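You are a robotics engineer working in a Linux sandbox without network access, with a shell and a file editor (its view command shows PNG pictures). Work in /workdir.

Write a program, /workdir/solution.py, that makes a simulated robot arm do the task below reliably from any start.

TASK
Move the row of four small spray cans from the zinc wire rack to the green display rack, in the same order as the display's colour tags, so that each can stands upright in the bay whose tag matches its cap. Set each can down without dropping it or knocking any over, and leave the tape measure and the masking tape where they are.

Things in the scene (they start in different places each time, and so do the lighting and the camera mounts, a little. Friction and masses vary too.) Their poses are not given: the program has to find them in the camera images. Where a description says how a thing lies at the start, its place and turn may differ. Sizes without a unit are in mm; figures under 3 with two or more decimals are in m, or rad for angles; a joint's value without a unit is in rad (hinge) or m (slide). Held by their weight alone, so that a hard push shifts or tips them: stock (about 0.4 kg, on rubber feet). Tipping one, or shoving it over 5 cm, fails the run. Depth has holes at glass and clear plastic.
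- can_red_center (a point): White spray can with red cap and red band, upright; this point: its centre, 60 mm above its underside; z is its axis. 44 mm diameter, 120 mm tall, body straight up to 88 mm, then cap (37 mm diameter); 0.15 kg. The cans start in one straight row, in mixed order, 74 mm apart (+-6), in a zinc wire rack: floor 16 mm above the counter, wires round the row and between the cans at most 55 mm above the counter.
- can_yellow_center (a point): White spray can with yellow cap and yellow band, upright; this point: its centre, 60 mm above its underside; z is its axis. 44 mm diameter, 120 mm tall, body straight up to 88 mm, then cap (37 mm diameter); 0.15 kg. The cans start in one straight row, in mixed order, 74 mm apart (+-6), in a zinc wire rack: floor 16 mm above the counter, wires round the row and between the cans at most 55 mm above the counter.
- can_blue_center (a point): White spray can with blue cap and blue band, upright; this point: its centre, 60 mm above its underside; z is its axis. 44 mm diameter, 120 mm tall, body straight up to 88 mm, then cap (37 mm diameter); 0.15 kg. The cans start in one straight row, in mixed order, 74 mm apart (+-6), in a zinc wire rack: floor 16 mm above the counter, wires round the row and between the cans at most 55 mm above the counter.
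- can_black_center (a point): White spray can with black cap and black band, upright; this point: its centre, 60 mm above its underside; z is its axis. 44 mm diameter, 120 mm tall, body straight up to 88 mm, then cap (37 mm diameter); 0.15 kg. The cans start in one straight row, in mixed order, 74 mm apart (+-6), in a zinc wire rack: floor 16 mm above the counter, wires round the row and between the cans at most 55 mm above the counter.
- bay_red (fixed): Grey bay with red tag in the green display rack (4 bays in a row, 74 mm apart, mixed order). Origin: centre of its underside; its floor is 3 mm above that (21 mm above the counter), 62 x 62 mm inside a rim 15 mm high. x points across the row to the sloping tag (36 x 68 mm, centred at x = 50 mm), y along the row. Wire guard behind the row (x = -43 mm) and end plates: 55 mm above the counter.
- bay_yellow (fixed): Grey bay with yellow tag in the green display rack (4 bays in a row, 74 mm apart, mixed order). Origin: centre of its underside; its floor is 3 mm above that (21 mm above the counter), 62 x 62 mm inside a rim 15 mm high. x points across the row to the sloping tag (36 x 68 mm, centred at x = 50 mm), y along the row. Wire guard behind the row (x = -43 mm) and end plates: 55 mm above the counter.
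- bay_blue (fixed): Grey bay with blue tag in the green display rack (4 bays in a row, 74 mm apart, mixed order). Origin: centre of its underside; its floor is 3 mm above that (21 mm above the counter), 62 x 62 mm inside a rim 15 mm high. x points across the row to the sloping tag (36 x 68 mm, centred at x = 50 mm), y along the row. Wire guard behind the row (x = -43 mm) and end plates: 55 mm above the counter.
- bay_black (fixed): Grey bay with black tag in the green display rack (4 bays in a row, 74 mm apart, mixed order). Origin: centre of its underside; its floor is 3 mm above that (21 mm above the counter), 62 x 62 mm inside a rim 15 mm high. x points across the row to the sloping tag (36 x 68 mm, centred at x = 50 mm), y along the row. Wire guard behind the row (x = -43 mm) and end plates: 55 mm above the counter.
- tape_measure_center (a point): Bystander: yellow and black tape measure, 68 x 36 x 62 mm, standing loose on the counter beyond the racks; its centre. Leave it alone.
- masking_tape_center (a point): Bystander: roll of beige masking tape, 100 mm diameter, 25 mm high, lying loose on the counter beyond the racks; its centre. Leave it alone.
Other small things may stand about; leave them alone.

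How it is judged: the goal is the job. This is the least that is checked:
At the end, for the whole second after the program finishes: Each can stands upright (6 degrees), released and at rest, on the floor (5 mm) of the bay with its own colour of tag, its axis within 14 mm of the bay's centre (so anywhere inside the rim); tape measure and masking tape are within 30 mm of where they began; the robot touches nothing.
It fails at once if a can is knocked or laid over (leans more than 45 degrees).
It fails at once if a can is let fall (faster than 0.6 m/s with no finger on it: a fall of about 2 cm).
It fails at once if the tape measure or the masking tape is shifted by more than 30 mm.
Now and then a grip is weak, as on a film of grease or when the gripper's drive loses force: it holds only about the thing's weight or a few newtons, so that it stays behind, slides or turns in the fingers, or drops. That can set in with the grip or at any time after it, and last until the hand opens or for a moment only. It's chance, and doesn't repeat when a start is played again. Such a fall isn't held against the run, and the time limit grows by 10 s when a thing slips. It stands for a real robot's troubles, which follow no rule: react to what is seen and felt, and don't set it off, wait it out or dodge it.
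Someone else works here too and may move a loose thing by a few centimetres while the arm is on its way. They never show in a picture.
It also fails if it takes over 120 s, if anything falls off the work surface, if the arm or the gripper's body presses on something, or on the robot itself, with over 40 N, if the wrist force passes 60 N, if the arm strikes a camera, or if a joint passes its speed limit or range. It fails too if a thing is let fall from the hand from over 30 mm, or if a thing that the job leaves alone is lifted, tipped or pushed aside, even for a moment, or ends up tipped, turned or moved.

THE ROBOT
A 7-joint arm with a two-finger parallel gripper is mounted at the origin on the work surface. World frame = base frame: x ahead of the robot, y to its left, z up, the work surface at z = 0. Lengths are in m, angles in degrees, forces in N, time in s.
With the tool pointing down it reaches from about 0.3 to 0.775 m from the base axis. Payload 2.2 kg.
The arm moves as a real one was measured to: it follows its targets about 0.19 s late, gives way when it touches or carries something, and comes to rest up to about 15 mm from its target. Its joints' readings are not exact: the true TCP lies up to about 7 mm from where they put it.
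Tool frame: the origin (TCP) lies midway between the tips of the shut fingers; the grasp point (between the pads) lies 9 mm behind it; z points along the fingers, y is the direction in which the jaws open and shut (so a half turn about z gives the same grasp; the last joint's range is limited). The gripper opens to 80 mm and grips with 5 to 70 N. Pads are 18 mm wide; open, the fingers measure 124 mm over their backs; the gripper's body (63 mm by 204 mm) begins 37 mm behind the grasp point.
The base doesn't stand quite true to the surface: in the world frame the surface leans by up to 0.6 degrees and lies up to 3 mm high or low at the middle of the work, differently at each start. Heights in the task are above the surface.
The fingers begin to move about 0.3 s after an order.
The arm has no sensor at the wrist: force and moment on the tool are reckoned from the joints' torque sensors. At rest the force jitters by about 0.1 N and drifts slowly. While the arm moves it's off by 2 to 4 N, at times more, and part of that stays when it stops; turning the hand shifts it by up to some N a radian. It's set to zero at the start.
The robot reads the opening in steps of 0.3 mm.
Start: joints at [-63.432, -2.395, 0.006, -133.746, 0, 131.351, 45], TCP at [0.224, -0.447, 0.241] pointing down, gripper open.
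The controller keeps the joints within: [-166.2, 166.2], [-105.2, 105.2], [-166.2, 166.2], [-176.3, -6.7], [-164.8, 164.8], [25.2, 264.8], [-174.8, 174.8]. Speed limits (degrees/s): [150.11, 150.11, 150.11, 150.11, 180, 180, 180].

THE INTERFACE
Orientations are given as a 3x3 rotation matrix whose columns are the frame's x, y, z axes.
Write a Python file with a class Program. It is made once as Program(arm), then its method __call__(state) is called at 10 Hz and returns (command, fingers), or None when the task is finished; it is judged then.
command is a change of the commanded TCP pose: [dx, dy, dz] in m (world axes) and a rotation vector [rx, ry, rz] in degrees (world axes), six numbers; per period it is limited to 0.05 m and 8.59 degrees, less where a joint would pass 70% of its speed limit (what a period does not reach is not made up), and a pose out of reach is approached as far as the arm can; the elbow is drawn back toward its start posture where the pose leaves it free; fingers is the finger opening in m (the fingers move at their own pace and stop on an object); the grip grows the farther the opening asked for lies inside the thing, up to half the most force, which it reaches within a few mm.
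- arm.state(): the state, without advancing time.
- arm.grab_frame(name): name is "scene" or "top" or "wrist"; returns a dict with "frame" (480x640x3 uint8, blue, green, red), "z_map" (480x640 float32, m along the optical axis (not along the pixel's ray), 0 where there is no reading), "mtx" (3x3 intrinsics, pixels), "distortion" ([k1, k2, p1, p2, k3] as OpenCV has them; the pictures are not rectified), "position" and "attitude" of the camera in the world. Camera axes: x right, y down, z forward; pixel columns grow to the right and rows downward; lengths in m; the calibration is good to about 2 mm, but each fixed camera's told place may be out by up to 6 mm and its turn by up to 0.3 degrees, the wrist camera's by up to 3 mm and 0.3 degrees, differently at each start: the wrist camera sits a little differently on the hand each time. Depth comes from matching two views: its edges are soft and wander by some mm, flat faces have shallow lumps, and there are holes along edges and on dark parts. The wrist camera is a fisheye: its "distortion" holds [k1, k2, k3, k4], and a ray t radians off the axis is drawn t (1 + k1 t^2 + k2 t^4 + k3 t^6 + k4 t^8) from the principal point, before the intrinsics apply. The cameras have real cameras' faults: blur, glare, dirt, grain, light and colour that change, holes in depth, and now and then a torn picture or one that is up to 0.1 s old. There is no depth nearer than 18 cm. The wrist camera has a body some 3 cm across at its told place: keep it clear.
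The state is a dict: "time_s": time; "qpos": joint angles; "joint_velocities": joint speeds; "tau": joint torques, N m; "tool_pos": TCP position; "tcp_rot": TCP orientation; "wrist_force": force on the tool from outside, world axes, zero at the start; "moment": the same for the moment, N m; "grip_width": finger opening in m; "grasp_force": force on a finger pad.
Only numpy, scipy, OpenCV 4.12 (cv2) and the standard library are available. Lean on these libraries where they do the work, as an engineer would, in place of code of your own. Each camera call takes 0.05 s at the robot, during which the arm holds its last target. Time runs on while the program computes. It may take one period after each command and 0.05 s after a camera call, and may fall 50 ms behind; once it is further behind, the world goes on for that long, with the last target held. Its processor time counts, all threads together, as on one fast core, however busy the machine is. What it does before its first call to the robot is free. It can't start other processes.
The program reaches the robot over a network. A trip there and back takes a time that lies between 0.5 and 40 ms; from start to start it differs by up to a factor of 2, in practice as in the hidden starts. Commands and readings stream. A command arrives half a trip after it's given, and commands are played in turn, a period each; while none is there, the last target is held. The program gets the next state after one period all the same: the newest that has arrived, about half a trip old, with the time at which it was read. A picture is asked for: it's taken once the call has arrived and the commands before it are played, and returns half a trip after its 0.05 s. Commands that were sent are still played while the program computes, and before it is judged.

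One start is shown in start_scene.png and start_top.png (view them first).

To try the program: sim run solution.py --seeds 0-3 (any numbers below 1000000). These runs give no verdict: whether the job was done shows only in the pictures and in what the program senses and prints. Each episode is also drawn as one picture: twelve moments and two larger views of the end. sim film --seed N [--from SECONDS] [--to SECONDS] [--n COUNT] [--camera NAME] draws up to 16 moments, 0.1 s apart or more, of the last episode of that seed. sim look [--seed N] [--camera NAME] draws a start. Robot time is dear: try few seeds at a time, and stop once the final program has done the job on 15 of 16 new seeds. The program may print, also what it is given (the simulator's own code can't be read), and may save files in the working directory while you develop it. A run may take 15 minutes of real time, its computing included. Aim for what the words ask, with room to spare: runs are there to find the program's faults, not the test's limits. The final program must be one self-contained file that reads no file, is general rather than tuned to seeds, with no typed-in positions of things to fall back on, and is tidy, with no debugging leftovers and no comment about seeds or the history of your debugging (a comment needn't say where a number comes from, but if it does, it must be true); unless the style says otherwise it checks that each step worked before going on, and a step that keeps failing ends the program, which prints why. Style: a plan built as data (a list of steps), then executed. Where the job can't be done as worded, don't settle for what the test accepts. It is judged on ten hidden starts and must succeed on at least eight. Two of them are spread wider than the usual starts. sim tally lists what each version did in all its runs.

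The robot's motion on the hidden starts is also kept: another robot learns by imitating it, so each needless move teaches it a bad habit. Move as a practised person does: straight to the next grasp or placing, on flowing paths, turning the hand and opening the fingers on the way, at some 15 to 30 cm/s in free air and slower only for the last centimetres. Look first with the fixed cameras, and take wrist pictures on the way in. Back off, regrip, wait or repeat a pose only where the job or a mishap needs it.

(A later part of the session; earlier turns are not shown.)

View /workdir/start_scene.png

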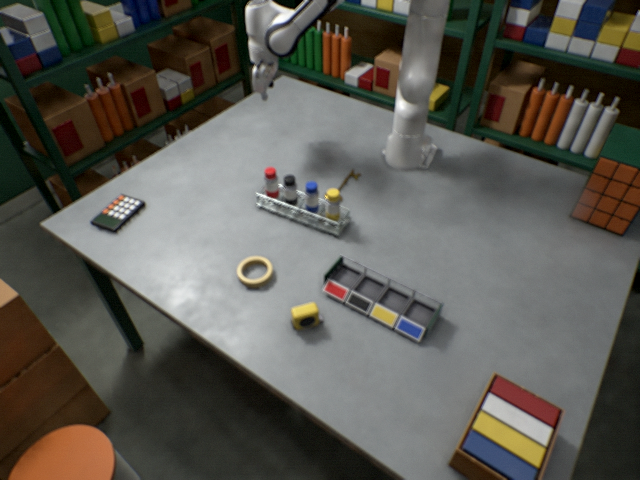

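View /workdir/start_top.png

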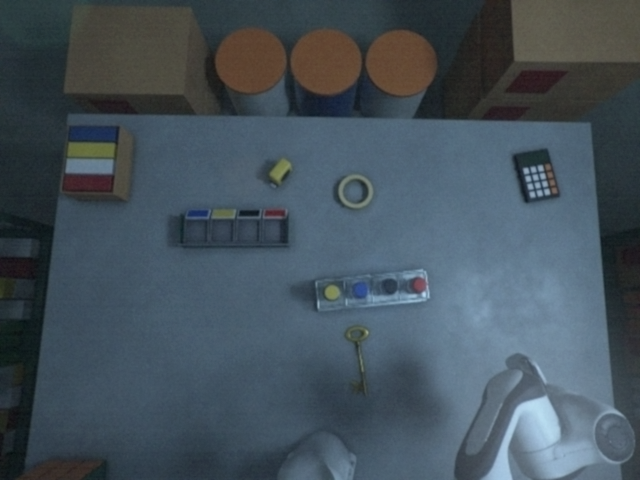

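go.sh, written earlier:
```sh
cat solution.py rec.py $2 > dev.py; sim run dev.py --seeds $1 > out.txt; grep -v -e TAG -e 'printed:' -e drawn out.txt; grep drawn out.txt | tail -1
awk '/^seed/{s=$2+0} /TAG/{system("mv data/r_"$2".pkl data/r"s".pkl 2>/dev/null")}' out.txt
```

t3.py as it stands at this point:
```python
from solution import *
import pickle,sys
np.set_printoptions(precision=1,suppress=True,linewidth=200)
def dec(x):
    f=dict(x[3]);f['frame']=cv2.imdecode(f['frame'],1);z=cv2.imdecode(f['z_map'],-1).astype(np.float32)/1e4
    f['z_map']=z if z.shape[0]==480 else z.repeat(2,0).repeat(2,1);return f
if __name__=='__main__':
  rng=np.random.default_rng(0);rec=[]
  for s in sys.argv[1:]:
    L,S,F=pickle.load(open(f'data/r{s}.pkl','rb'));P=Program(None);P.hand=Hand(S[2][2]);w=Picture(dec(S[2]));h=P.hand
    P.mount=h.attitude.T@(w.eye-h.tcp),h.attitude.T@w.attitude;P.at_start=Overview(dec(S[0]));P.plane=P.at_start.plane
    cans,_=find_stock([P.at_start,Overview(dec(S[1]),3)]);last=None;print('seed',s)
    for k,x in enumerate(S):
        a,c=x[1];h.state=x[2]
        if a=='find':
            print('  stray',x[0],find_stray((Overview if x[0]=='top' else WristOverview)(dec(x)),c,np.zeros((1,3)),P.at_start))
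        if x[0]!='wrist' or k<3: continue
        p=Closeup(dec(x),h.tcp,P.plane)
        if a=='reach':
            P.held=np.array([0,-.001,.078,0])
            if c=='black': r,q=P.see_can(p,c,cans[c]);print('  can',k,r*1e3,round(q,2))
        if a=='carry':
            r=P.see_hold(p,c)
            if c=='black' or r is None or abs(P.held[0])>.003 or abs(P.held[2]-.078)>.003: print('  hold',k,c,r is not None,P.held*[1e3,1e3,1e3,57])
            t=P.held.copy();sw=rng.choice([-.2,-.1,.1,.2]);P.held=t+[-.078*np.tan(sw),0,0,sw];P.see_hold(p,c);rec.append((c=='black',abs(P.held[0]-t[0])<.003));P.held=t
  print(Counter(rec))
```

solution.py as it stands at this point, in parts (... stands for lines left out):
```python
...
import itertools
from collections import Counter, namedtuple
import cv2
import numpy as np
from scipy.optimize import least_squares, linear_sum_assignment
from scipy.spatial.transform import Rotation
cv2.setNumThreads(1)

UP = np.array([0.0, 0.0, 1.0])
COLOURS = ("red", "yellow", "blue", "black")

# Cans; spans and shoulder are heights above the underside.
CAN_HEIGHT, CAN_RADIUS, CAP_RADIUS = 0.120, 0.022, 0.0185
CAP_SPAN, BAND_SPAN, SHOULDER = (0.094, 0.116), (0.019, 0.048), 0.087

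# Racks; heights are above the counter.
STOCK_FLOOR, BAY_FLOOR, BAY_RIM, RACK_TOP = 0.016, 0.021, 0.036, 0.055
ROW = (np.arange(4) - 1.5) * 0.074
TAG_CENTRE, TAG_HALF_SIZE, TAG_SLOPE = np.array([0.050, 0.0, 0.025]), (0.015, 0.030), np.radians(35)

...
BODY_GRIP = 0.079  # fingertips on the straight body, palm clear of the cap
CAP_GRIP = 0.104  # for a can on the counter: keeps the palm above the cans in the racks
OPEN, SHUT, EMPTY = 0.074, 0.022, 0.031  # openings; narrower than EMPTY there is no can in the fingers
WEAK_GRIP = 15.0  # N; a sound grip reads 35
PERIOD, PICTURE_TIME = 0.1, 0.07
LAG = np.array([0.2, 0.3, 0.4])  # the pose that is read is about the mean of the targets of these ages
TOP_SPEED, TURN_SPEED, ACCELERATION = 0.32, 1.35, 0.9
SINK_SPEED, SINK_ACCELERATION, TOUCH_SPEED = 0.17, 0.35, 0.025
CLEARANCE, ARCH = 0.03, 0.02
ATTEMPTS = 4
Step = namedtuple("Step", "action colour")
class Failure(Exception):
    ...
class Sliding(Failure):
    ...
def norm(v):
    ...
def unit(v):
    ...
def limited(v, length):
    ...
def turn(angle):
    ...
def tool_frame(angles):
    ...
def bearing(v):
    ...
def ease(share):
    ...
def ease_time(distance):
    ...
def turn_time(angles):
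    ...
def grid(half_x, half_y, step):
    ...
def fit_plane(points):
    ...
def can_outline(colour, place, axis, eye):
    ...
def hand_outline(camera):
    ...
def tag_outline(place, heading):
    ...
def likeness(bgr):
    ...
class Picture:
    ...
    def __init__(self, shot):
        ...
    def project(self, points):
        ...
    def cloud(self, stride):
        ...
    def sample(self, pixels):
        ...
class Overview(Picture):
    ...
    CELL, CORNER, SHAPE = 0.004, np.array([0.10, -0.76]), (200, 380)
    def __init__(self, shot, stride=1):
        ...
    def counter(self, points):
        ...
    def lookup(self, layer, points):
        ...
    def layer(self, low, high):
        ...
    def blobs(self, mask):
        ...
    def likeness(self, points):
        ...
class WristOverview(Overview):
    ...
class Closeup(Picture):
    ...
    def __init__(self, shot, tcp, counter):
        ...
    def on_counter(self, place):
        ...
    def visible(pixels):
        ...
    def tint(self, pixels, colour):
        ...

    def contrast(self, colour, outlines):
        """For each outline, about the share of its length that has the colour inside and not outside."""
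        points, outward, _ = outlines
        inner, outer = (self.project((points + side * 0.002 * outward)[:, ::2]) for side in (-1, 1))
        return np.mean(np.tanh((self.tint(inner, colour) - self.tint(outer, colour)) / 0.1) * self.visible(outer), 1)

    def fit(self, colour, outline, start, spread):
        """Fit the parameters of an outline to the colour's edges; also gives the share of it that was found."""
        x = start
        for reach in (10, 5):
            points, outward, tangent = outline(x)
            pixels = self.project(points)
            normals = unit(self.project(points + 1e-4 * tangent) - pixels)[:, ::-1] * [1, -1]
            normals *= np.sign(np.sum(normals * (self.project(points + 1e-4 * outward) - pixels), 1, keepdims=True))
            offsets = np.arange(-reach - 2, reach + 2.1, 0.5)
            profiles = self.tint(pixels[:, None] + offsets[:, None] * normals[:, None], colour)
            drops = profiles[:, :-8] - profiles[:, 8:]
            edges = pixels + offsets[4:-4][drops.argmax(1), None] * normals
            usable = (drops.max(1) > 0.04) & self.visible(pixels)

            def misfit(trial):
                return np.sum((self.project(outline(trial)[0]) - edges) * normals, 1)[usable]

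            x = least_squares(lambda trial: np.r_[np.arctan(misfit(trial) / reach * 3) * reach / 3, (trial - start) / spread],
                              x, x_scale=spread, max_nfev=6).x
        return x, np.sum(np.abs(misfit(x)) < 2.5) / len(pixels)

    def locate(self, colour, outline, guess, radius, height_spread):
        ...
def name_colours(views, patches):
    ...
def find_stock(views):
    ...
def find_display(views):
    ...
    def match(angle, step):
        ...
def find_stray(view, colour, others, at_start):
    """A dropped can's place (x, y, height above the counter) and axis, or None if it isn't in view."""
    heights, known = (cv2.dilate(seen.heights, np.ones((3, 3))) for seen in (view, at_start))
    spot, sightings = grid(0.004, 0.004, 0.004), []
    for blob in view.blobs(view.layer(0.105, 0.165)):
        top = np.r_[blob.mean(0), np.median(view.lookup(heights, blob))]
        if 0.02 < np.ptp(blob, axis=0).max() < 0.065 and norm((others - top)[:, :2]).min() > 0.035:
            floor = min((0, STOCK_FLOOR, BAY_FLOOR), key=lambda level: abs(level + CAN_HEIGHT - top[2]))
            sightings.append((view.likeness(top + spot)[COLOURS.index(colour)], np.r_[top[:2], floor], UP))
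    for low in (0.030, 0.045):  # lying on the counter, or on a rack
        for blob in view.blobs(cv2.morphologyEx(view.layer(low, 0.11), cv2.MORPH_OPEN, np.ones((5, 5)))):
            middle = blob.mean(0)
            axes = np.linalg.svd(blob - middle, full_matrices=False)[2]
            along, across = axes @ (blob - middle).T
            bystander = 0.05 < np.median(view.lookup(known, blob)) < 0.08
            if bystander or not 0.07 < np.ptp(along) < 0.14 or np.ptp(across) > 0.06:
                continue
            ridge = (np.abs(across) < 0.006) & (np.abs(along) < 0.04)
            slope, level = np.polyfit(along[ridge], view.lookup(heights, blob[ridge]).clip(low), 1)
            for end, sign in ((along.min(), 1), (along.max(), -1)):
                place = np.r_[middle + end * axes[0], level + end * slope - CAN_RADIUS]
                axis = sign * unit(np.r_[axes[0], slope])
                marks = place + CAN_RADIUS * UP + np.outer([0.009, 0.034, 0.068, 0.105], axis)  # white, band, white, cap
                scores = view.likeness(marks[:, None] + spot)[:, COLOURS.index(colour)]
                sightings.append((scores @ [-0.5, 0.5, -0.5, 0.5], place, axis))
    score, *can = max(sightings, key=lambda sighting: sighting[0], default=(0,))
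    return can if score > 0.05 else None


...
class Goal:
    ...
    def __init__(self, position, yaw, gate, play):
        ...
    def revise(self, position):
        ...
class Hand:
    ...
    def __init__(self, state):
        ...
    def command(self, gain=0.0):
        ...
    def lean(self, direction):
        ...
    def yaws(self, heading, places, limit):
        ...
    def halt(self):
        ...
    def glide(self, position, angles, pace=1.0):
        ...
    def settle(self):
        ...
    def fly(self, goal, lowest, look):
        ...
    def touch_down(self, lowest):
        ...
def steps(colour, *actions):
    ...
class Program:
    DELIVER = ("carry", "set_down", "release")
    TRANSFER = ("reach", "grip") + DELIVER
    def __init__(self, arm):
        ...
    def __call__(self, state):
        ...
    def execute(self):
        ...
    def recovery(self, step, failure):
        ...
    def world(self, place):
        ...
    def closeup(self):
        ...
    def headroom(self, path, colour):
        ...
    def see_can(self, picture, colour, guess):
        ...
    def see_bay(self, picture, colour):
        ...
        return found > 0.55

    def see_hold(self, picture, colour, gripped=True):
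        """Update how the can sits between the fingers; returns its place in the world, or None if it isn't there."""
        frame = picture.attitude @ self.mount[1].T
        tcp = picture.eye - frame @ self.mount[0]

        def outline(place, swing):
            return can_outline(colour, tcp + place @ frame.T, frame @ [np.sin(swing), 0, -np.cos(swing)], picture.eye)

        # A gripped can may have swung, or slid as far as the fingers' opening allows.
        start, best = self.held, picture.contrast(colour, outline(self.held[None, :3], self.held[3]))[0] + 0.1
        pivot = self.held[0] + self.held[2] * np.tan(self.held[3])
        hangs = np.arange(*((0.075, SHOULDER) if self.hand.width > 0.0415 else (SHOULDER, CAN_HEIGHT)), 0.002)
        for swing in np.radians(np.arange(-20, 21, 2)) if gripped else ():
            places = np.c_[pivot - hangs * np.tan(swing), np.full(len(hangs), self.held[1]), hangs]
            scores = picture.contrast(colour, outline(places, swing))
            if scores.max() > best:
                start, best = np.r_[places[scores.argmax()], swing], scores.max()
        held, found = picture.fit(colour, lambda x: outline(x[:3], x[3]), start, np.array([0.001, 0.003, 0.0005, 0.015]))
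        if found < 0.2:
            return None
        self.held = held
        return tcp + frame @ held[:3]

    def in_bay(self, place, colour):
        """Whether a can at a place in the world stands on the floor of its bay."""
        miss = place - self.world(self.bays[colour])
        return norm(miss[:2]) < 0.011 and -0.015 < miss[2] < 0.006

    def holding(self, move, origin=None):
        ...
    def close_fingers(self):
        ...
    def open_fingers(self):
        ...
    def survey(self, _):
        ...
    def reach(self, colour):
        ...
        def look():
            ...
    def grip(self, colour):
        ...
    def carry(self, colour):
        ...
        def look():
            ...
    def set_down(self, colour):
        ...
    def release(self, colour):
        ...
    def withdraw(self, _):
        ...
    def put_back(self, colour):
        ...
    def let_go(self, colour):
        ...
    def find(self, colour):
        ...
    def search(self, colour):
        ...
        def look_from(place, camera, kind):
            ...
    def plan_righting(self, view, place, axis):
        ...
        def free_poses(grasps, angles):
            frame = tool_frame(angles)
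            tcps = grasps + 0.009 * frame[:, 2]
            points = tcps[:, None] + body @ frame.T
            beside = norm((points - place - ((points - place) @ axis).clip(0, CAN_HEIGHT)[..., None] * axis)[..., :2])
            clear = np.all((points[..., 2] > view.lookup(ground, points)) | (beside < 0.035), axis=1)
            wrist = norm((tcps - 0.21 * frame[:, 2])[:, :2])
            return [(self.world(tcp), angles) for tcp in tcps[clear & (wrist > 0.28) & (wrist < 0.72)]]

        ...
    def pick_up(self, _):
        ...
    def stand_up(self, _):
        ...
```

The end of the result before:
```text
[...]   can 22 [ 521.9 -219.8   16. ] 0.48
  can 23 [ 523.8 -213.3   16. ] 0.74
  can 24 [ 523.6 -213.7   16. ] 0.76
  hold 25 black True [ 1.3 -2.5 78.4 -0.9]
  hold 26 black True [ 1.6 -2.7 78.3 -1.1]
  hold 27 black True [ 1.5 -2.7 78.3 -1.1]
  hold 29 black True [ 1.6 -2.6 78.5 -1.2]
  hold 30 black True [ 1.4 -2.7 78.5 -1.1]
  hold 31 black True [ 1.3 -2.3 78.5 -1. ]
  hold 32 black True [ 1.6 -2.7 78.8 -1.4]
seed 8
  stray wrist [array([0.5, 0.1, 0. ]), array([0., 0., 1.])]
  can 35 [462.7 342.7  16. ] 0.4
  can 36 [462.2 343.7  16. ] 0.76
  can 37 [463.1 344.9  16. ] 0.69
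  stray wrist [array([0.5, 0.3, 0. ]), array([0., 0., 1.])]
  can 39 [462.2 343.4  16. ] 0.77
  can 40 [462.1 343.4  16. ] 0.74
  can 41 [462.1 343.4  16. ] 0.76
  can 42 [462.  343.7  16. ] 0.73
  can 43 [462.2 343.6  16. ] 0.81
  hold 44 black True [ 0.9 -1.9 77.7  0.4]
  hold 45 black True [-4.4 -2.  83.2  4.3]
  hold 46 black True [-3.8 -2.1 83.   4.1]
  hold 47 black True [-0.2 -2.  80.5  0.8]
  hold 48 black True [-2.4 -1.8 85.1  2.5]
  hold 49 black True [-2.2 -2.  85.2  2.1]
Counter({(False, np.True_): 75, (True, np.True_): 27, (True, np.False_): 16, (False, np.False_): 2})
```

```bash
cd /workdir; python3 an.py pic 1:15 5:22,26 3:21,34,36 8:45 6:23 7:27
```

View /workdir/pics/w.png

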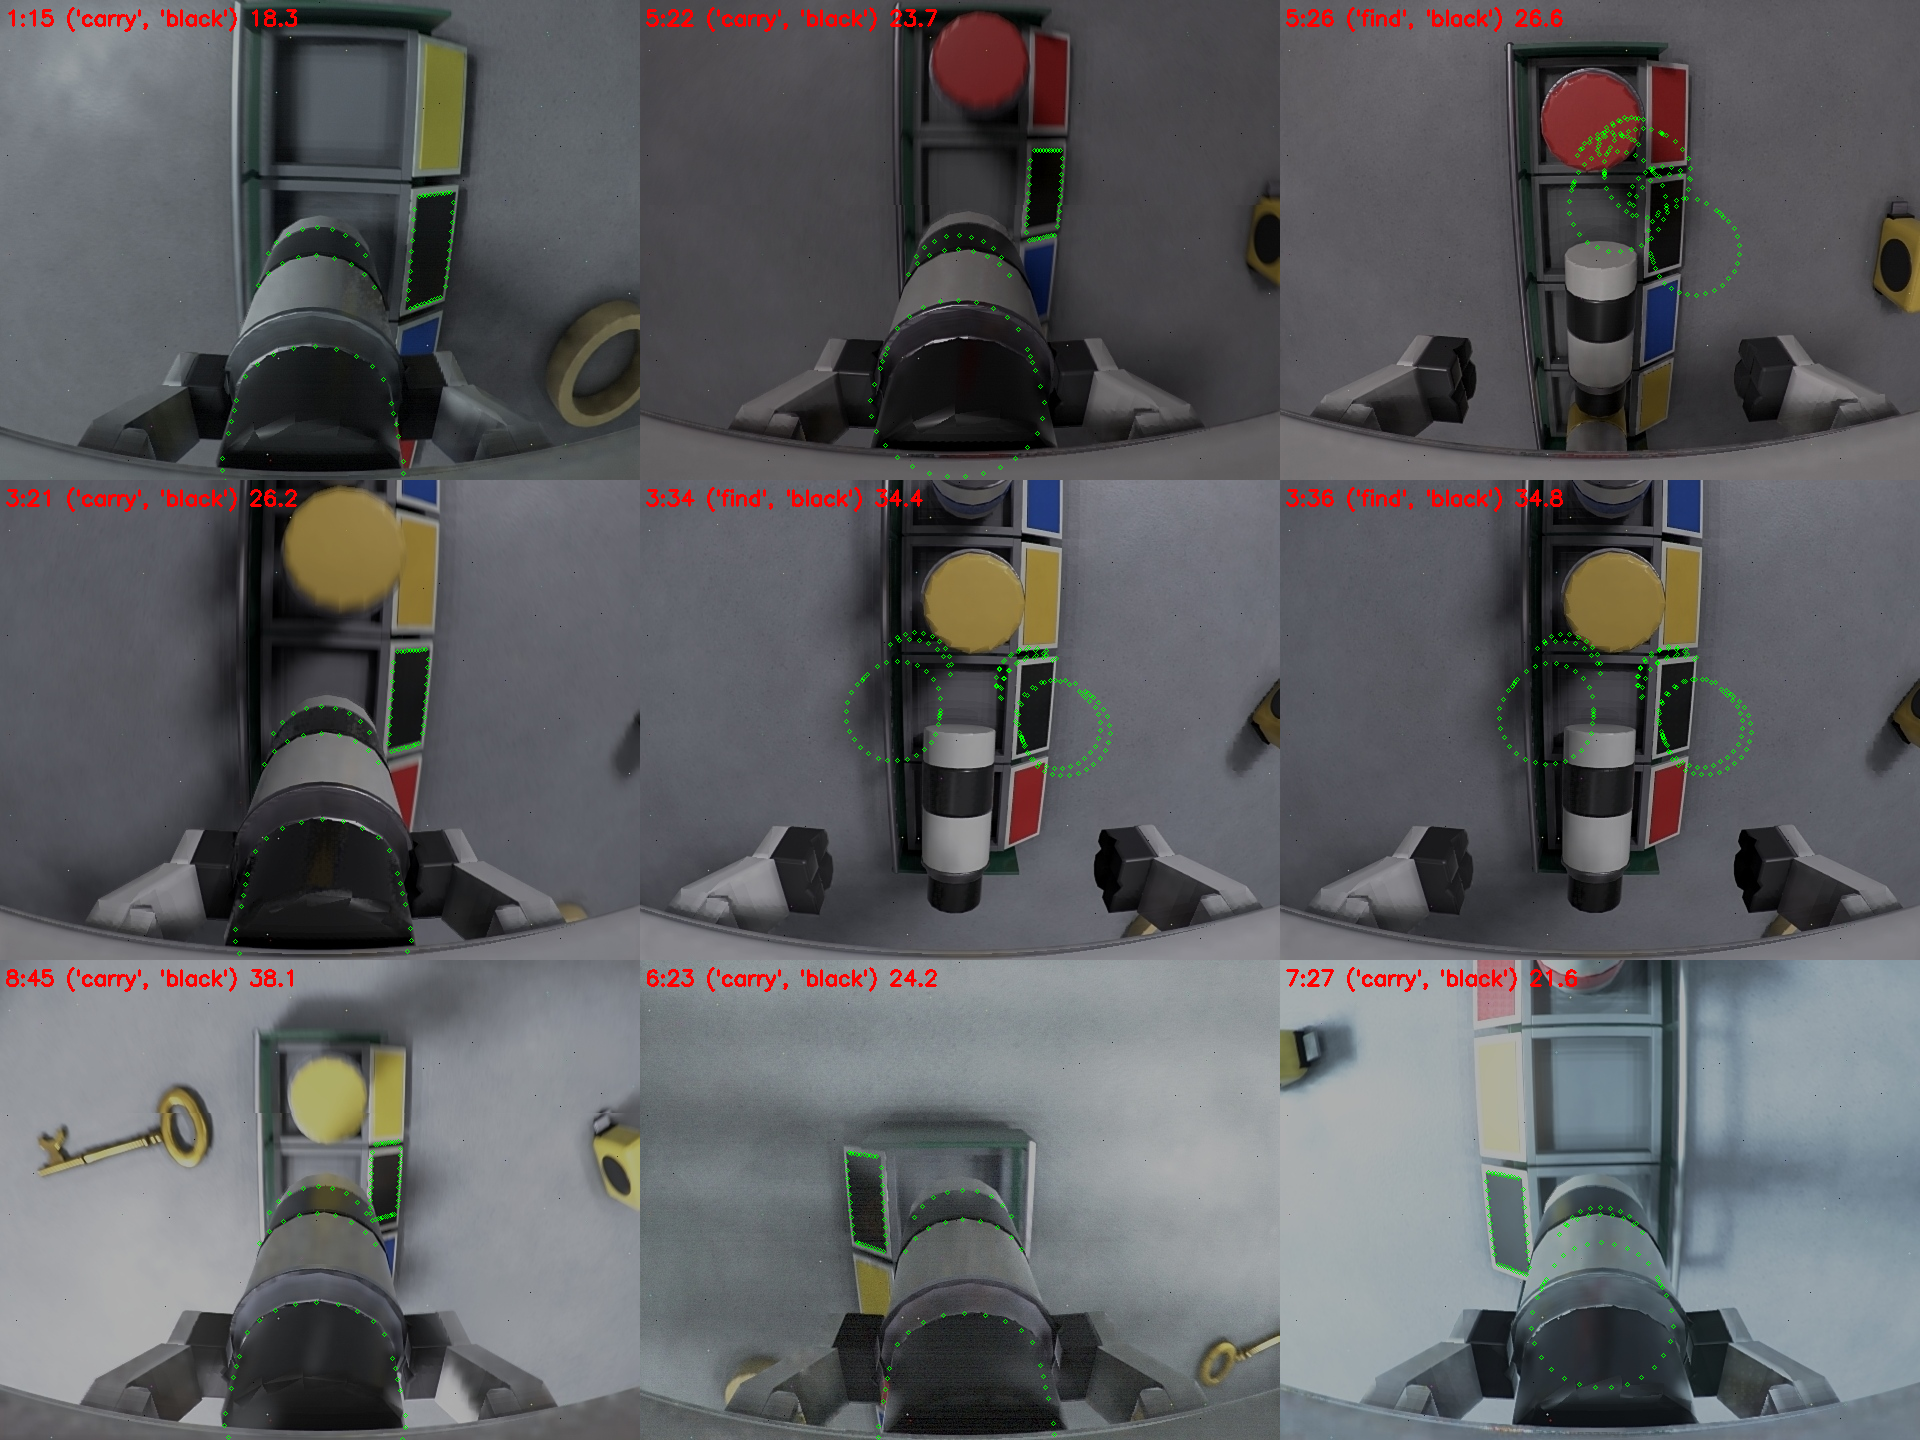

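```bash
cd /workdir; cat > ed.py <<'E'
s=open('solution.py').read()
def rep(a,b):
    global s
    assert s.count(a)==1,(a,s.count(a))
    s=s.replace(a,b)
def between(a,b,new):
    global s
    i=s.index(a);j=s.index(b,i) if b else len(s)
    s=s[:i]+new+s[j:]
def save(): open('solution.py','w').write(s)
E
python3 - <<'E'
from ed import *
rep('''    def fit(self, colour''','''    def pattern(self, colour, places, axis):
        """For each place, how well the side of a can there correlates with white, band, white and cap."""
        heights = np.arange(0.002, 0.108, 0.003)
        painted = ((heights > BAND_SPAN[0]) & (heights < BAND_SPAN[1]) | (heights > CAP_SPAN[0])).astype(float)
        painted[(heights > SHOULDER) & (heights < CAP_SPAN[0])] = 0.5 * (colour == "black")
        side = unit(np.cross(axis, self.eye - places))[:, None]
        angles = np.linspace(-0.6, 0.6, 5)[:, None]
        feet = places[:, None] + 0.021 * (np.cos(angles) * np.cross(side, axis) + np.sin(angles) * side)
        seen = np.median(self.tint(self.project(feet[:, :, None] + np.outer(heights, axis)), colour), axis=1)
        return unit(seen - seen.mean(1, keepdims=True)) @ unit(painted - painted.mean())

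    def fit(self, colour''')
between("        def outline(place, swing):","        if found < 0.2:",'''        def axis(swing):
            return frame @ [np.sin(swing), 0, -np.cos(swing)]

        def match(places, swing):
            return picture.pattern(colour, tcp + places @ frame.T, axis(swing))

        # A gripped can may have swung, and if the fingers are no longer on its body it may have slid as well.
        hangs = self.held[2:3] if self.hand.width > 0.0415 else np.arange(SHOULDER, CAN_HEIGHT, 0.002)
        pivot = self.held[0] + self.held[2] * np.tan(self.held[3])
        start, best = self.held, match(self.held[None, :3], self.held[3])[0] + 0.12
        for swing in np.radians(np.arange(-20, 21)) if gripped else ():
            places = np.c_[pivot - hangs * np.tan(swing), np.full(len(hangs), self.held[1]), hangs]
            scores = match(places, swing)
            if scores.max() > max(best, 0.7):
                start, best = np.r_[places[scores.argmax()], swing], scores.max()
        held, found = picture.fit(colour, lambda x: can_outline(colour, tcp + frame @ x[:3], axis(x[3]), picture.eye),
                                  start, np.array([0.0007, 0.003, 0.00005, 0.007]))
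''')
rep("miss[2] < 0.006","miss[2] < 0.011")
save()
E
python3 - <<'E'
s=open('/workdir/t3.py').read()
s=s.replace("            t=P.held.copy()","""            fr=p.attitude@P.mount[1].T;ax=fr@[np.sin(P.held[3]),0,-np.cos(P.held[3])]
            if r is not None:
              u=unit(np.cross(np.cross(ax,p.eye-r),ax));z=np.arange(.065,.093,.0005);pr=np.log(p.sample(p.project(r+u*.022+z[:,None]*ax)).max(-1));SH.append(z[2+(pr[4:]-pr[:-4]).argmin()]);PT.append(p.pattern(c,r[None],ax)[0])
            t=P.held.copy()""").replace("rec=[]","rec=[];SH=[];PT=[]").replace("if a=='find'","if 0").replace("if c=='black': r,q","if 0: r,q")+"  print(np.percentile(SH,[10,50,90])*1e3,np.percentile(PT,[0,10,50,90])*100)\n"
open('/workdir/t3.py','w').write(s)
E
python3 t3.py 1 2 3 4 5 6 7 8
```

```text
seed 1
  hold 12 black True [ 0.4 -3.1 78.  -0.2]
  hold 13 black True [ 0.5 -3.1 78.  -0.3]
  hold 14 black True [ 0.8 -3.1 78.  -0.4]
  hold 15 black True [ 0.7 -2.9 78.  -0.4]
seed 2
  hold 18 black True [-0.7  0.3 78.  -0.7]
  hold 19 black True [-0.5  0.  78.  -0.9]
  hold 20 black True [-0.5  0.1 78.  -0.9]
seed 3
  hold 20 black True [ 1.5 -0.1 78.  -0. ]
  hold 21 black True [ 0.8  0.2 78.   0.6]
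  hold 22 black True [ 0.6  0.3 78.   0.7]
  hold 23 black True [ 0.6 -0.2 78.   0.7]
  hold 24 black True [ 0.6  0.1 78.   0.8]
  hold 25 black True [ 0.4  0.2 78.   1. ]
  hold 26 black True [ 0.5  0.  78.   0.9]
  hold 28 black True [ 0.4  0.2 78.   1. ]
  hold 29 black True [ 0.4  0.3 78.   1. ]
  hold 30 black True [ 0.4  0.  78.   0.9]
  hold 31 black True [ 0.4 -0.  78.   0.9]
  hold 32 black True [ 0.6  0.  78.   0.8]
seed 4
  hold 7 black True [-0.4 -0.5 78.  -1.1]
  hold 8 black True [-0.1 -0.5 78.  -1.3]
  hold 9 black True [ 0.  -0.5 78.  -1.3]
  hold 14 blue True [ 3.2 -0.4 78.  -2.2]
seed 5
  hold 14 yellow True [ 3.3 -0.6 78.  -1.3]
  hold 21 black True [ 4.6 -0.4 78.  -1.9]
  hold 22 black True [ 3.  -0.1 78.  -0.8]
  hold 23 black True [ 2.5  0.1 78.  -0.3]
  hold 24 black True [ 2.2  0.1 78.  -0.2]
seed 6
  hold 21 black True [-0.6 -0.1 78.  -0.1]
  hold 22 black True [-0.8 -0.5 78.  -0.1]
  hold 23 black True [-0.5 -0.3 78.  -0.2]
  hold 24 black True [-0.4  0.  78.  -0.2]
seed 7
  hold 25 black True [ 1.  -2.5 78.  -0.6]
  hold 26 black True [ 1.6 -2.6 78.  -1. ]
  hold 27 black True [ 1.6 -2.8 78.  -1.1]
  hold 29 black True [ 1.7 -2.7 78.  -1.2]
  hold 30 black True [ 1.6 -2.7 78.  -1. ]
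  hold 31 black True [ 1.5 -2.5 78.  -0.9]
  hold 32 black True [ 1.7 -2.8 78.  -1.1]
seed 8
  hold 21 yellow True [ 3.2 -1.8 78.  -2.2]
  hold 22 yellow True [ 3.1 -2.8 78.  -0.7]
  hold 44 black True [ 0.8 -2.  78.   0.3]
  hold 45 black True [ 0.8 -2.1 78.   0.3]
  hold 46 black True [ 1.  -2.1 78.   0.3]
  hold 47 black True [ 1.3 -2.7 78.  -0. ]
  hold 48 black True [ 1.  -1.9 78.   0.3]
  hold 49 black True [ 1.1 -1.9 78.   0.4]
Counter({(False, np.True_): 66, (True, np.True_): 43, (False, np.False_): 11})
[82. 83. 87.] [62.3 80.  84.7 87.9]
```

```bash
cd /workdir; python3 - <<'E'
from ed import *
rep("(0.019, 0.048), 0.087","(0.019, 0.048), 0.084")
rep("max(best, 0.7)","max(best, 0.6)")
save()
E
python3 t3.py 1 2 3 4 5 6 7 8 | awk '!/hold/ || ($0 !~ /\[ ?-?[0-3]\./)'
cat > inj.py <<'E'
def _inj(s,r):
    if r is None: return r
    n=getattr(s,'n',0)
    if n==0 and s.cur[0]=='carry' and len(s.stock)==2:
        c=s.cur[1];mid=(np.mean(list(s.bays.values()),0)[1]+s.y0)/2
        if abs(s.hand.position[1]-mid)<.04 : n=1
    if s.cans and not hasattr(s,'y0'): s.y0=np.mean(list(s.cans.values()),0)[1]
    if 0<n<4: s.n=n+1;return r[0],.06
    return r
Program.inject=_inj
E
bash go.sh 3,5; python3 an.py sum 3 5; bash go.sh 9-11 inj.py
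```

```text
seed 1
seed 2
seed 3
seed 4
seed 5
  hold 21 black True [ 5.2 -0.6 78.  -3.1]
seed 6
seed 7
seed 8
Counter({(False, np.True_): 66, (True, np.True_): 43, (False, np.False_): 11})
[82.5 83.  87. ] [63.3 81.  84.7 88.7]
seed 3: ran (39.33 s, 0.06 s of it while the program computed)
  peaks (forces smoothed over 0.04 s; joint_speed as a share of its limit): {'wrist_N': 6.46, 'joint_speed': 0.33}
    All four cans stand in their bays.
seed 5: ran (37.48 s, 0.05 s of it while the program computed)
  peaks (forces smoothed over 0.04 s; joint_speed as a share of its limit): {'wrist_N': 6.7, 'joint_speed': 0.27}
    All four cans stand in their bays.
2 run
seed 5 drawn, picture: /workdir/pics/film_20_5.png
seed 3
  grip     blue   4.9 [0.3 0.7 0.2] w42.9 f35 [-2.2  0.  79.3  1.1] [69, 69, 86] []
  set_down blue   8.7 [-0.2 -0.8 -5. ] w42.9 f35 [-0.6 -0.6 79.3  0.2] [75, 97, 100] [35, 47, 50]
  grip     yellow 13.9 [ 0.7 -0.2 -0.4] w43.2 f35 [ 0.1 -1.  78.7  0.5] [81, 90, 94] []
  set_down yellow 17.9 [ 1.1 -0.2 -5.5] w43.2 f35 [ 0.1 -1.1 78.7  0.8] [75, 100, 100] [45, 43, 43]
  grip     black  23.0 [ 1.3 -0.3 -0.8] w43.2 f35 [-0.3 -2.  78.4  0.7] [62, 80, 88] []
  set_down black  27.1 [ 1.   0.3 -5.7] w43.2 f35 [-0.1 -0.2 78.4  1. ] [75, 100, 100] [32, 46, 50]
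  grip     red    32.2 [ 1.4  0.1 -1. ] w43.2 f35 [-0.9 -1.3 78.1  0.9] [49, 96, 96] []
  set_down red    36.3 [ 1.3 -0.  -5.8] w43.2 f35 [-0.4 -0.5 78.1  0.6] [75, 100, 100] [52, 50, 54]
seed 5
  grip     red    4.9 [ 1.3 -0.3 -2.7] w43.2 f35 [-0.9  0.  76.4  0.8] [77, 98, 92, 96] []
  set_down red    8.7 [ 1.3  0.1 -5.6] w43.2 f35 [ 0.1 -0.4 76.4  0.2] [80, 100, 100] [43, 54, 56]
  grip     yellow 13.6 [ 0.9  0.1 -0.6] w43.2 f35 [-0.2 -0.5 78.4 -0. ] [86, 100, 96] []
  set_down yellow 16.7 [ 0.9  1.8 -6.2] w43.2 f35 [ 0.5 -0.5 78.4 -0.3] [70, 100, 100] [39, 49, 47]
  grip     black  20.9 [ 0.9  0.3 -0.9] w43.2 f35 [-0.3 -1.4 78.1  0.2] [50, 82, 82] []
  set_down black  25.0 [ 0.8 -0.1 -5.9] w43.2 f35 [ 0.6 -0.1 78.1 -0.1] [75, 75, 100, 100] [45, 53, 43, 48]
  grip     blue   30.1 [ 1.3  0.4 -0.2] w43.2 f35 [-1.  -0.3 78.8  0.5] [79, 86, 88] []
  set_down blue   34.5 [ 2.3  1.2 -6.2] w43.2 f35 [-0.5 -0.3 78.8 -0.2] [75, 100, 75, 100] [58, 58, 56, 62]
seed 9: ran (28.8 s, 0.38 s of it while the program computed)
  peaks (forces smoothed over 0.04 s; joint_speed as a share of its limit): {'wrist_N': 5.13, 'joint_speed': 0.4}
    15.1 s, carry black: the can slipped out of the fingers
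    22.4 s, find black: the can lies where the hand cannot get at it
    24.1 s, find black: the can lies where the hand cannot get at it
    25.8 s, find black: the can lies where the hand cannot get at it
    27.4 s, find black: the can lies where the hand cannot get at it
    Stopping with the job unfinished: this step failed 4 times.
seed 10: ran (28.62 s, 0.17 s of it while the program computed)
  peaks (forces smoothed over 0.04 s; joint_speed as a share of its limit): {'wrist_N': 6.22, 'joint_speed': 0.29}
    13.6 s, carry yellow: the can slipped out of the fingers
    18.4 s, find yellow: the can is nowhere to be seen
    21.3 s, find yellow: the can is nowhere to be seen
    24.3 s, find yellow: the can is nowhere to be seen
    27.2 s, find yellow: the can is nowhere to be seen
    Stopping with the job unfinished: this step failed 4 times.
seed 11: ran (24.97 s, 0.16 s of it while the program computed)
  peaks (forces smoothed over 0.04 s; joint_speed as a share of its limit): {'wrist_N': 5.58, 'joint_speed': 0.26}
    14.8 s, carry red: the can slipped out of the fingers
    20.4 s, find red: the can lies where the hand cannot get at it
    21.5 s, find red: the can lies where the hand cannot get at it
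    22.6 s, find red: the can lies where the hand cannot get at it
    23.6 s, find red: the can lies where the hand cannot get at it
    Stopping with the job unfinished: this step failed 4 times.
3 run
seed 11 drawn, picture: /workdir/pics/film_23_11.png
```

```bash
cd /workdir; cat > t4.py <<'E'
from t3 import *
rows=[]
for s in sys.argv[1:]:
    L,S,F=pickle.load(open(f'data/r{s}.pkl','rb'));P=Program(None);P.hand=Hand(S[2][2]);w=Picture(dec(S[2]));h=P.hand
    P.mount=h.attitude.T@(w.eye-h.tcp),h.attitude.T@w.attitude;P.at_start=Overview(dec(S[0]));P.plane=P.at_start.plane
    ks=[k for k,x in enumerate(S) if x[1][0]=='find'];row=[]
    for k in ks[1:7]:
        x=S[k];v=(Overview if x[0]=='top' else WristOverview)(dec(x));r=find_stray(v,x[1][1],np.zeros((1,3)),P.at_start)
        print(s,k,x[0],r and (r[0]*1e3,r[1]*100),end=' ')
        im=v.image.copy()
        if r:
            a,b=v.project(np.array([r[0],r[0]+.12*r[1]])).astype(int);cv2.arrowedLine(im,a,b,(0,255,0),2)
            try: print([(p*1e3,a*57.3) for p,a in P.plan_righting(v,*r)],end='')
            except Failure as e: print(e,end='')
        print()
        if len(row)<2:
            row.append(im);hm=cv2.applyColorMap((v.heights.clip(0,.15)*1700).astype(np.uint8),cv2.COLORMAP_TURBO);hm[v.heights==-1]=255
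    rows.append(np.hstack(row+[cv2.resize(hm[170:20:-1,290:90:-1],(640,480),interpolation=0)]))
cv2.imwrite('pics/w.png',np.vstack(rows))
E
python3 t4.py 9 10 11
```

View /workdir/pics/w.png

```text
9 14 wrist (array([555.7, 184.9,  26. ]), array([ 12.1, -99.1,   6. ])) the can lies where the hand cannot get at it
9 15 top (array([826.3, -86. ,  26.9]), array([-20.6,  97.8,  -2.8])) the can lies where the hand cannot get at it
9 16 wrist (array([823.3, -98. ,  24.2]), array([-22.5,  97.4,  -1.6])) the can lies where the hand cannot get at it
9 17 wrist (array([822.6, -99.4,  24.5]), array([-21. ,  97.7,  -2.2])) the can lies where the hand cannot get at it
9 18 wrist (array([821.7, -97.3,  24.6]), array([-20.5,  97.8,  -2.7])) the can lies where the hand cannot get at it
9 19 wrist (array([825. , -97.8,  23.7]), array([-25.1,  96.8,  -1.4])) the can lies where the hand cannot get at it
10 17 wrist None 
10 18 top None 
10 19 wrist None 
10 20 wrist None 
10 21 top (array([ 555.4, -140.2,   48.5]), array([-73.1,  65.8, -18.1])) the can lies where the hand cannot get at it
10 22 wrist None 
11 17 wrist None 
11 18 top (array([ 498.6, -110.5,   22.7]), array([97. , 24.3,  2.4])) the can lies where the hand cannot get at it
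11 19 wrist (array([ 506.6, -117.4,   24.6]), array([97.9, 20.3, -2.1])) the can lies where the hand cannot get at it
11 20 wrist (array([ 508. , -116.1,   25.1]), array([98.2, 18.5, -2.5])) the can lies where the hand cannot get at it
11 21 wrist (array([ 507.3, -116.8,   23.9]), array([98. , 20.1, -0.7])) the can lies where the hand cannot get at it
11 22 wrist (array([ 508., -116.,   25.]), array([98.1, 18.9, -3. ])) the can lies where the hand cannot get at it
```

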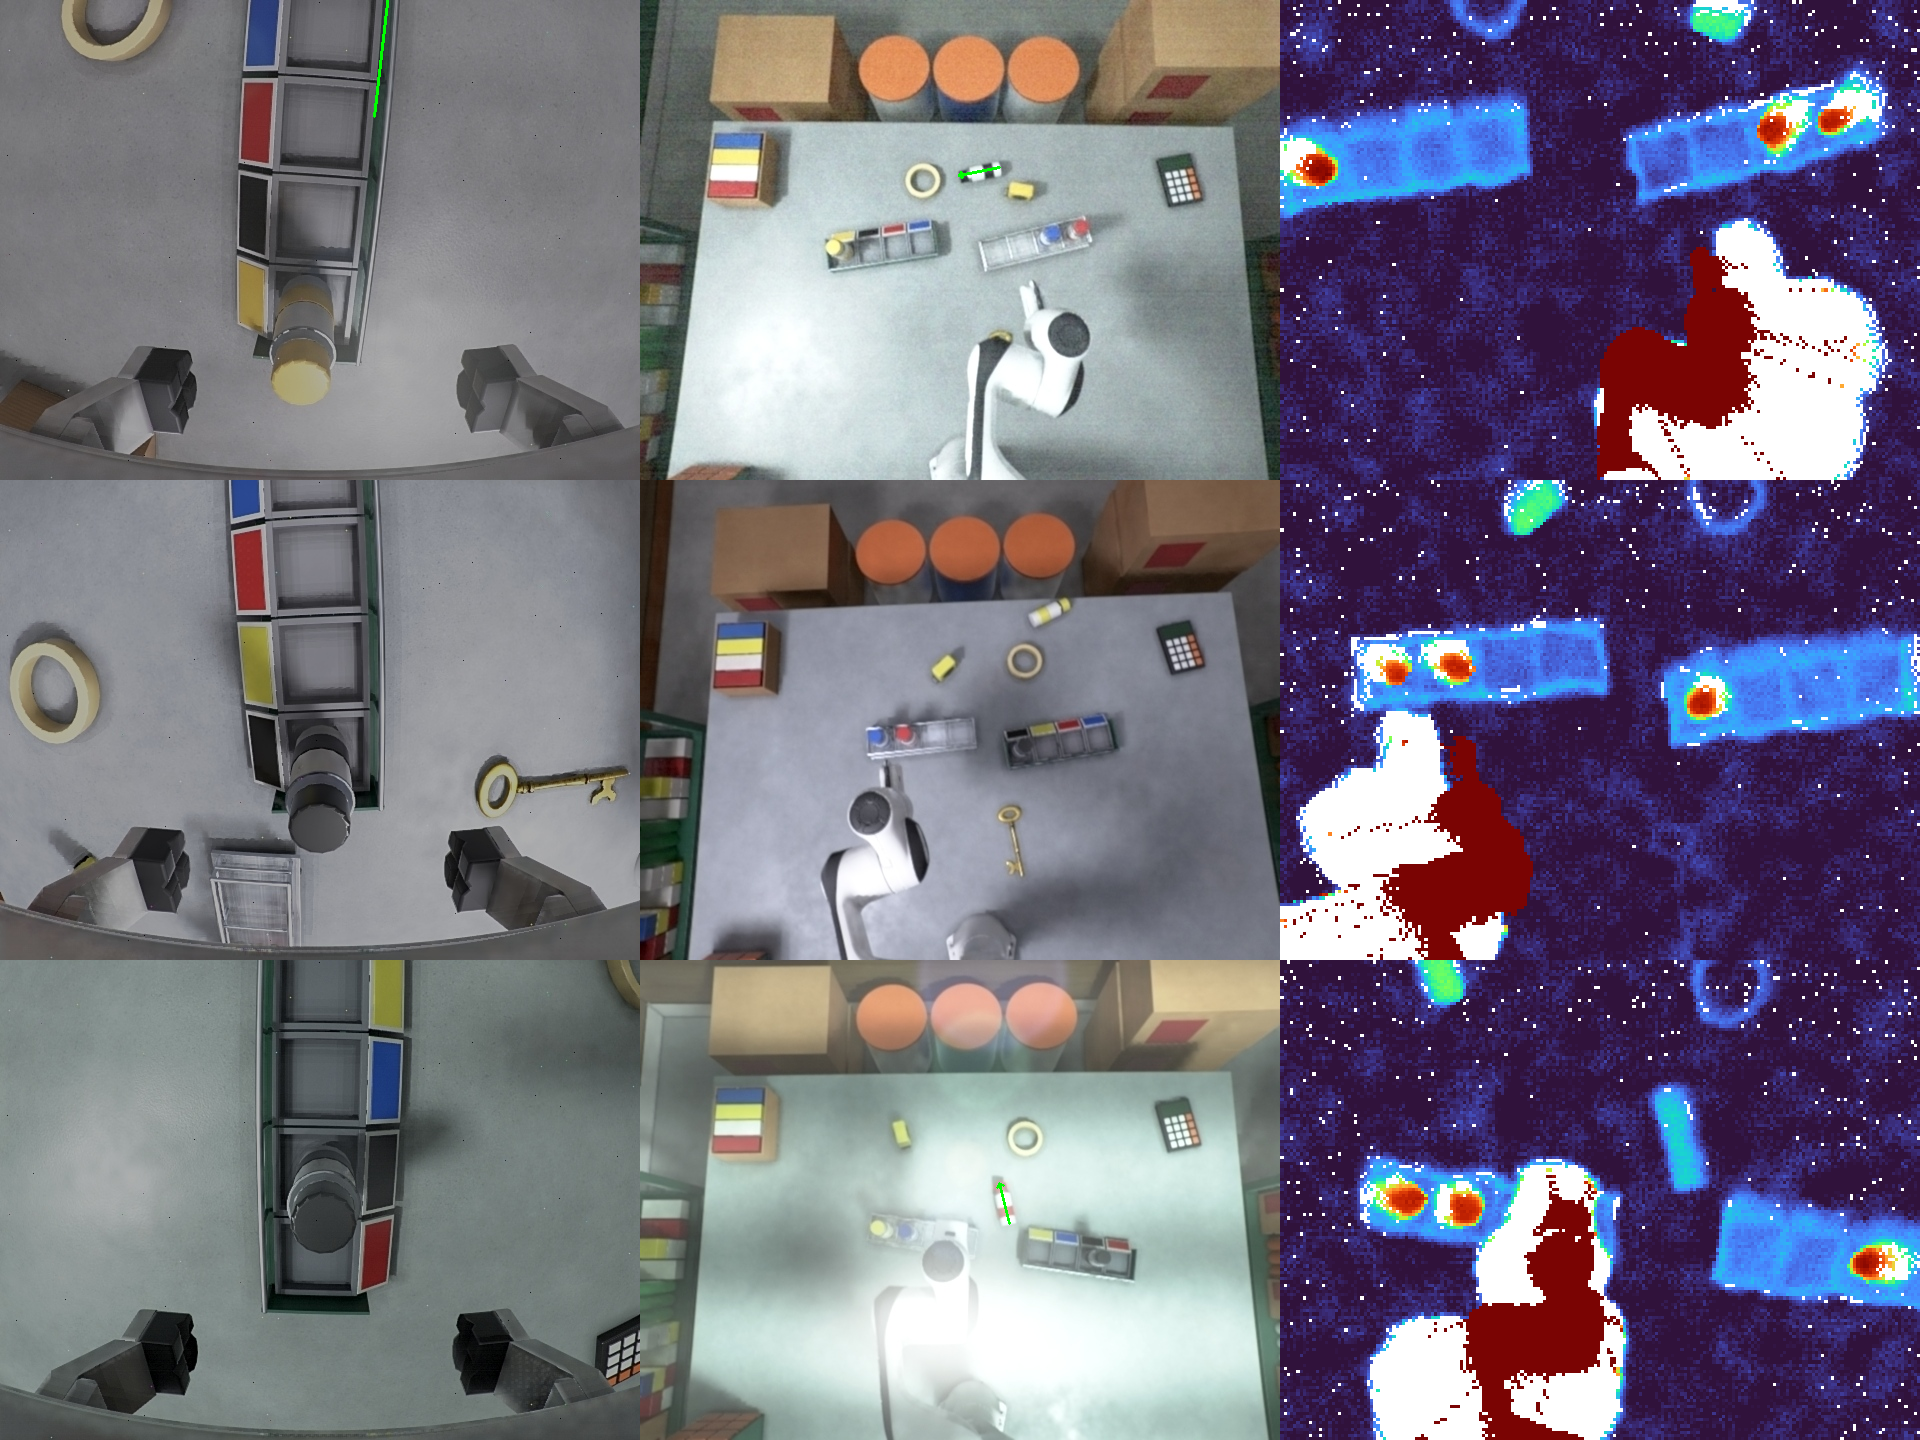

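```bash
cd /workdir; cp solution.py /tmp/s.py
sed -i 's/^            return \[(self.world(tcp), angles)/            print("\\n    ",angles*57,len(tcps),clear.sum(),wrist[:2]*1e3,body[(points[0,:,2]<=view.lookup(ground,points[0]))\&(beside[0]>=.035)][:3]*1e3 if len(tcps) else 0)\n&/; s/^    return can if score/    print("score %.2f"%score,end=" ")\n&/' solution.py; python3 t4.py 11 | tail -12;python3 t4.py 9 10 11 | grep score | cut -c1-100; cp /tmp/s.py solution.py
```

```text
     [10.9 46.5] 1 0 [756.8] [[ 10.  37.   0.]
 [  0. 104. -46.]
 [ 16. 104. -46.]]

     [10.9 36.5] 1 0 [731.7] [[-32.  72. -46.]
 [-32.  88. -46.]
 [  0.  88. -46.]]

     [10.9 26.6] 1 0 [703.2] [[  0.  37.   0.]
 [-32.  72. -46.]
 [-32.  88. -46.]]
the can lies where the hand cannot get at it
score 0.17 9 14 wrist (array([555.7, 184.9,  26. ]), array([ 12.1, -99.1,   6. ])) 
score 0.28 9 15 top (array([826.3, -86. ,  26.9]), array([-20.6,  97.8,  -2.8])) 
score 0.26 9 16 wrist (array([823.3, -98. ,  24.2]), array([-22.5,  97.4,  -1.6])) 
score 0.27 9 17 wrist (array([822.6, -99.4,  24.5]), array([-21. ,  97.7,  -2.2])) 
score 0.26 9 18 wrist (array([821.7, -97.3,  24.6]), array([-20.5,  97.8,  -2.7])) 
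score 0.26 9 19 wrist (array([825. , -97.8,  23.7]), array([-25.1,  96.8,  -1.4])) 
score 0.03 10 17 wrist None 
score -0.00 10 18 top None 
score 0.02 10 19 wrist None 
score 0.01 10 20 wrist None 
score 0.06 10 21 top (array([ 555.4, -140.2,   48.5]), array([-73.1,  65.8, -18.1])) 
score 0.01 10 22 wrist None 
score -0.01 11 17 wrist None 
score 0.20 11 18 top (array([ 498.6, -110.5,   22.7]), array([97. , 24.3,  2.4])) 
score 0.43 11 19 wrist (array([ 506.6, -117.4,   24.6]), array([97.9, 20.3, -2.1])) 
score 0.43 11 20 wrist (array([ 508. , -116.1,   25.1]), array([98.2, 18.5, -2.5])) 
score 0.46 11 21 wrist (array([ 507.3, -116.8,   23.9]), array([98. , 20.1, -0.7])) 
score 0.43 11 22 wrist (array([ 508., -116.,   25.]), array([98.1, 18.9, -3. ]))
```

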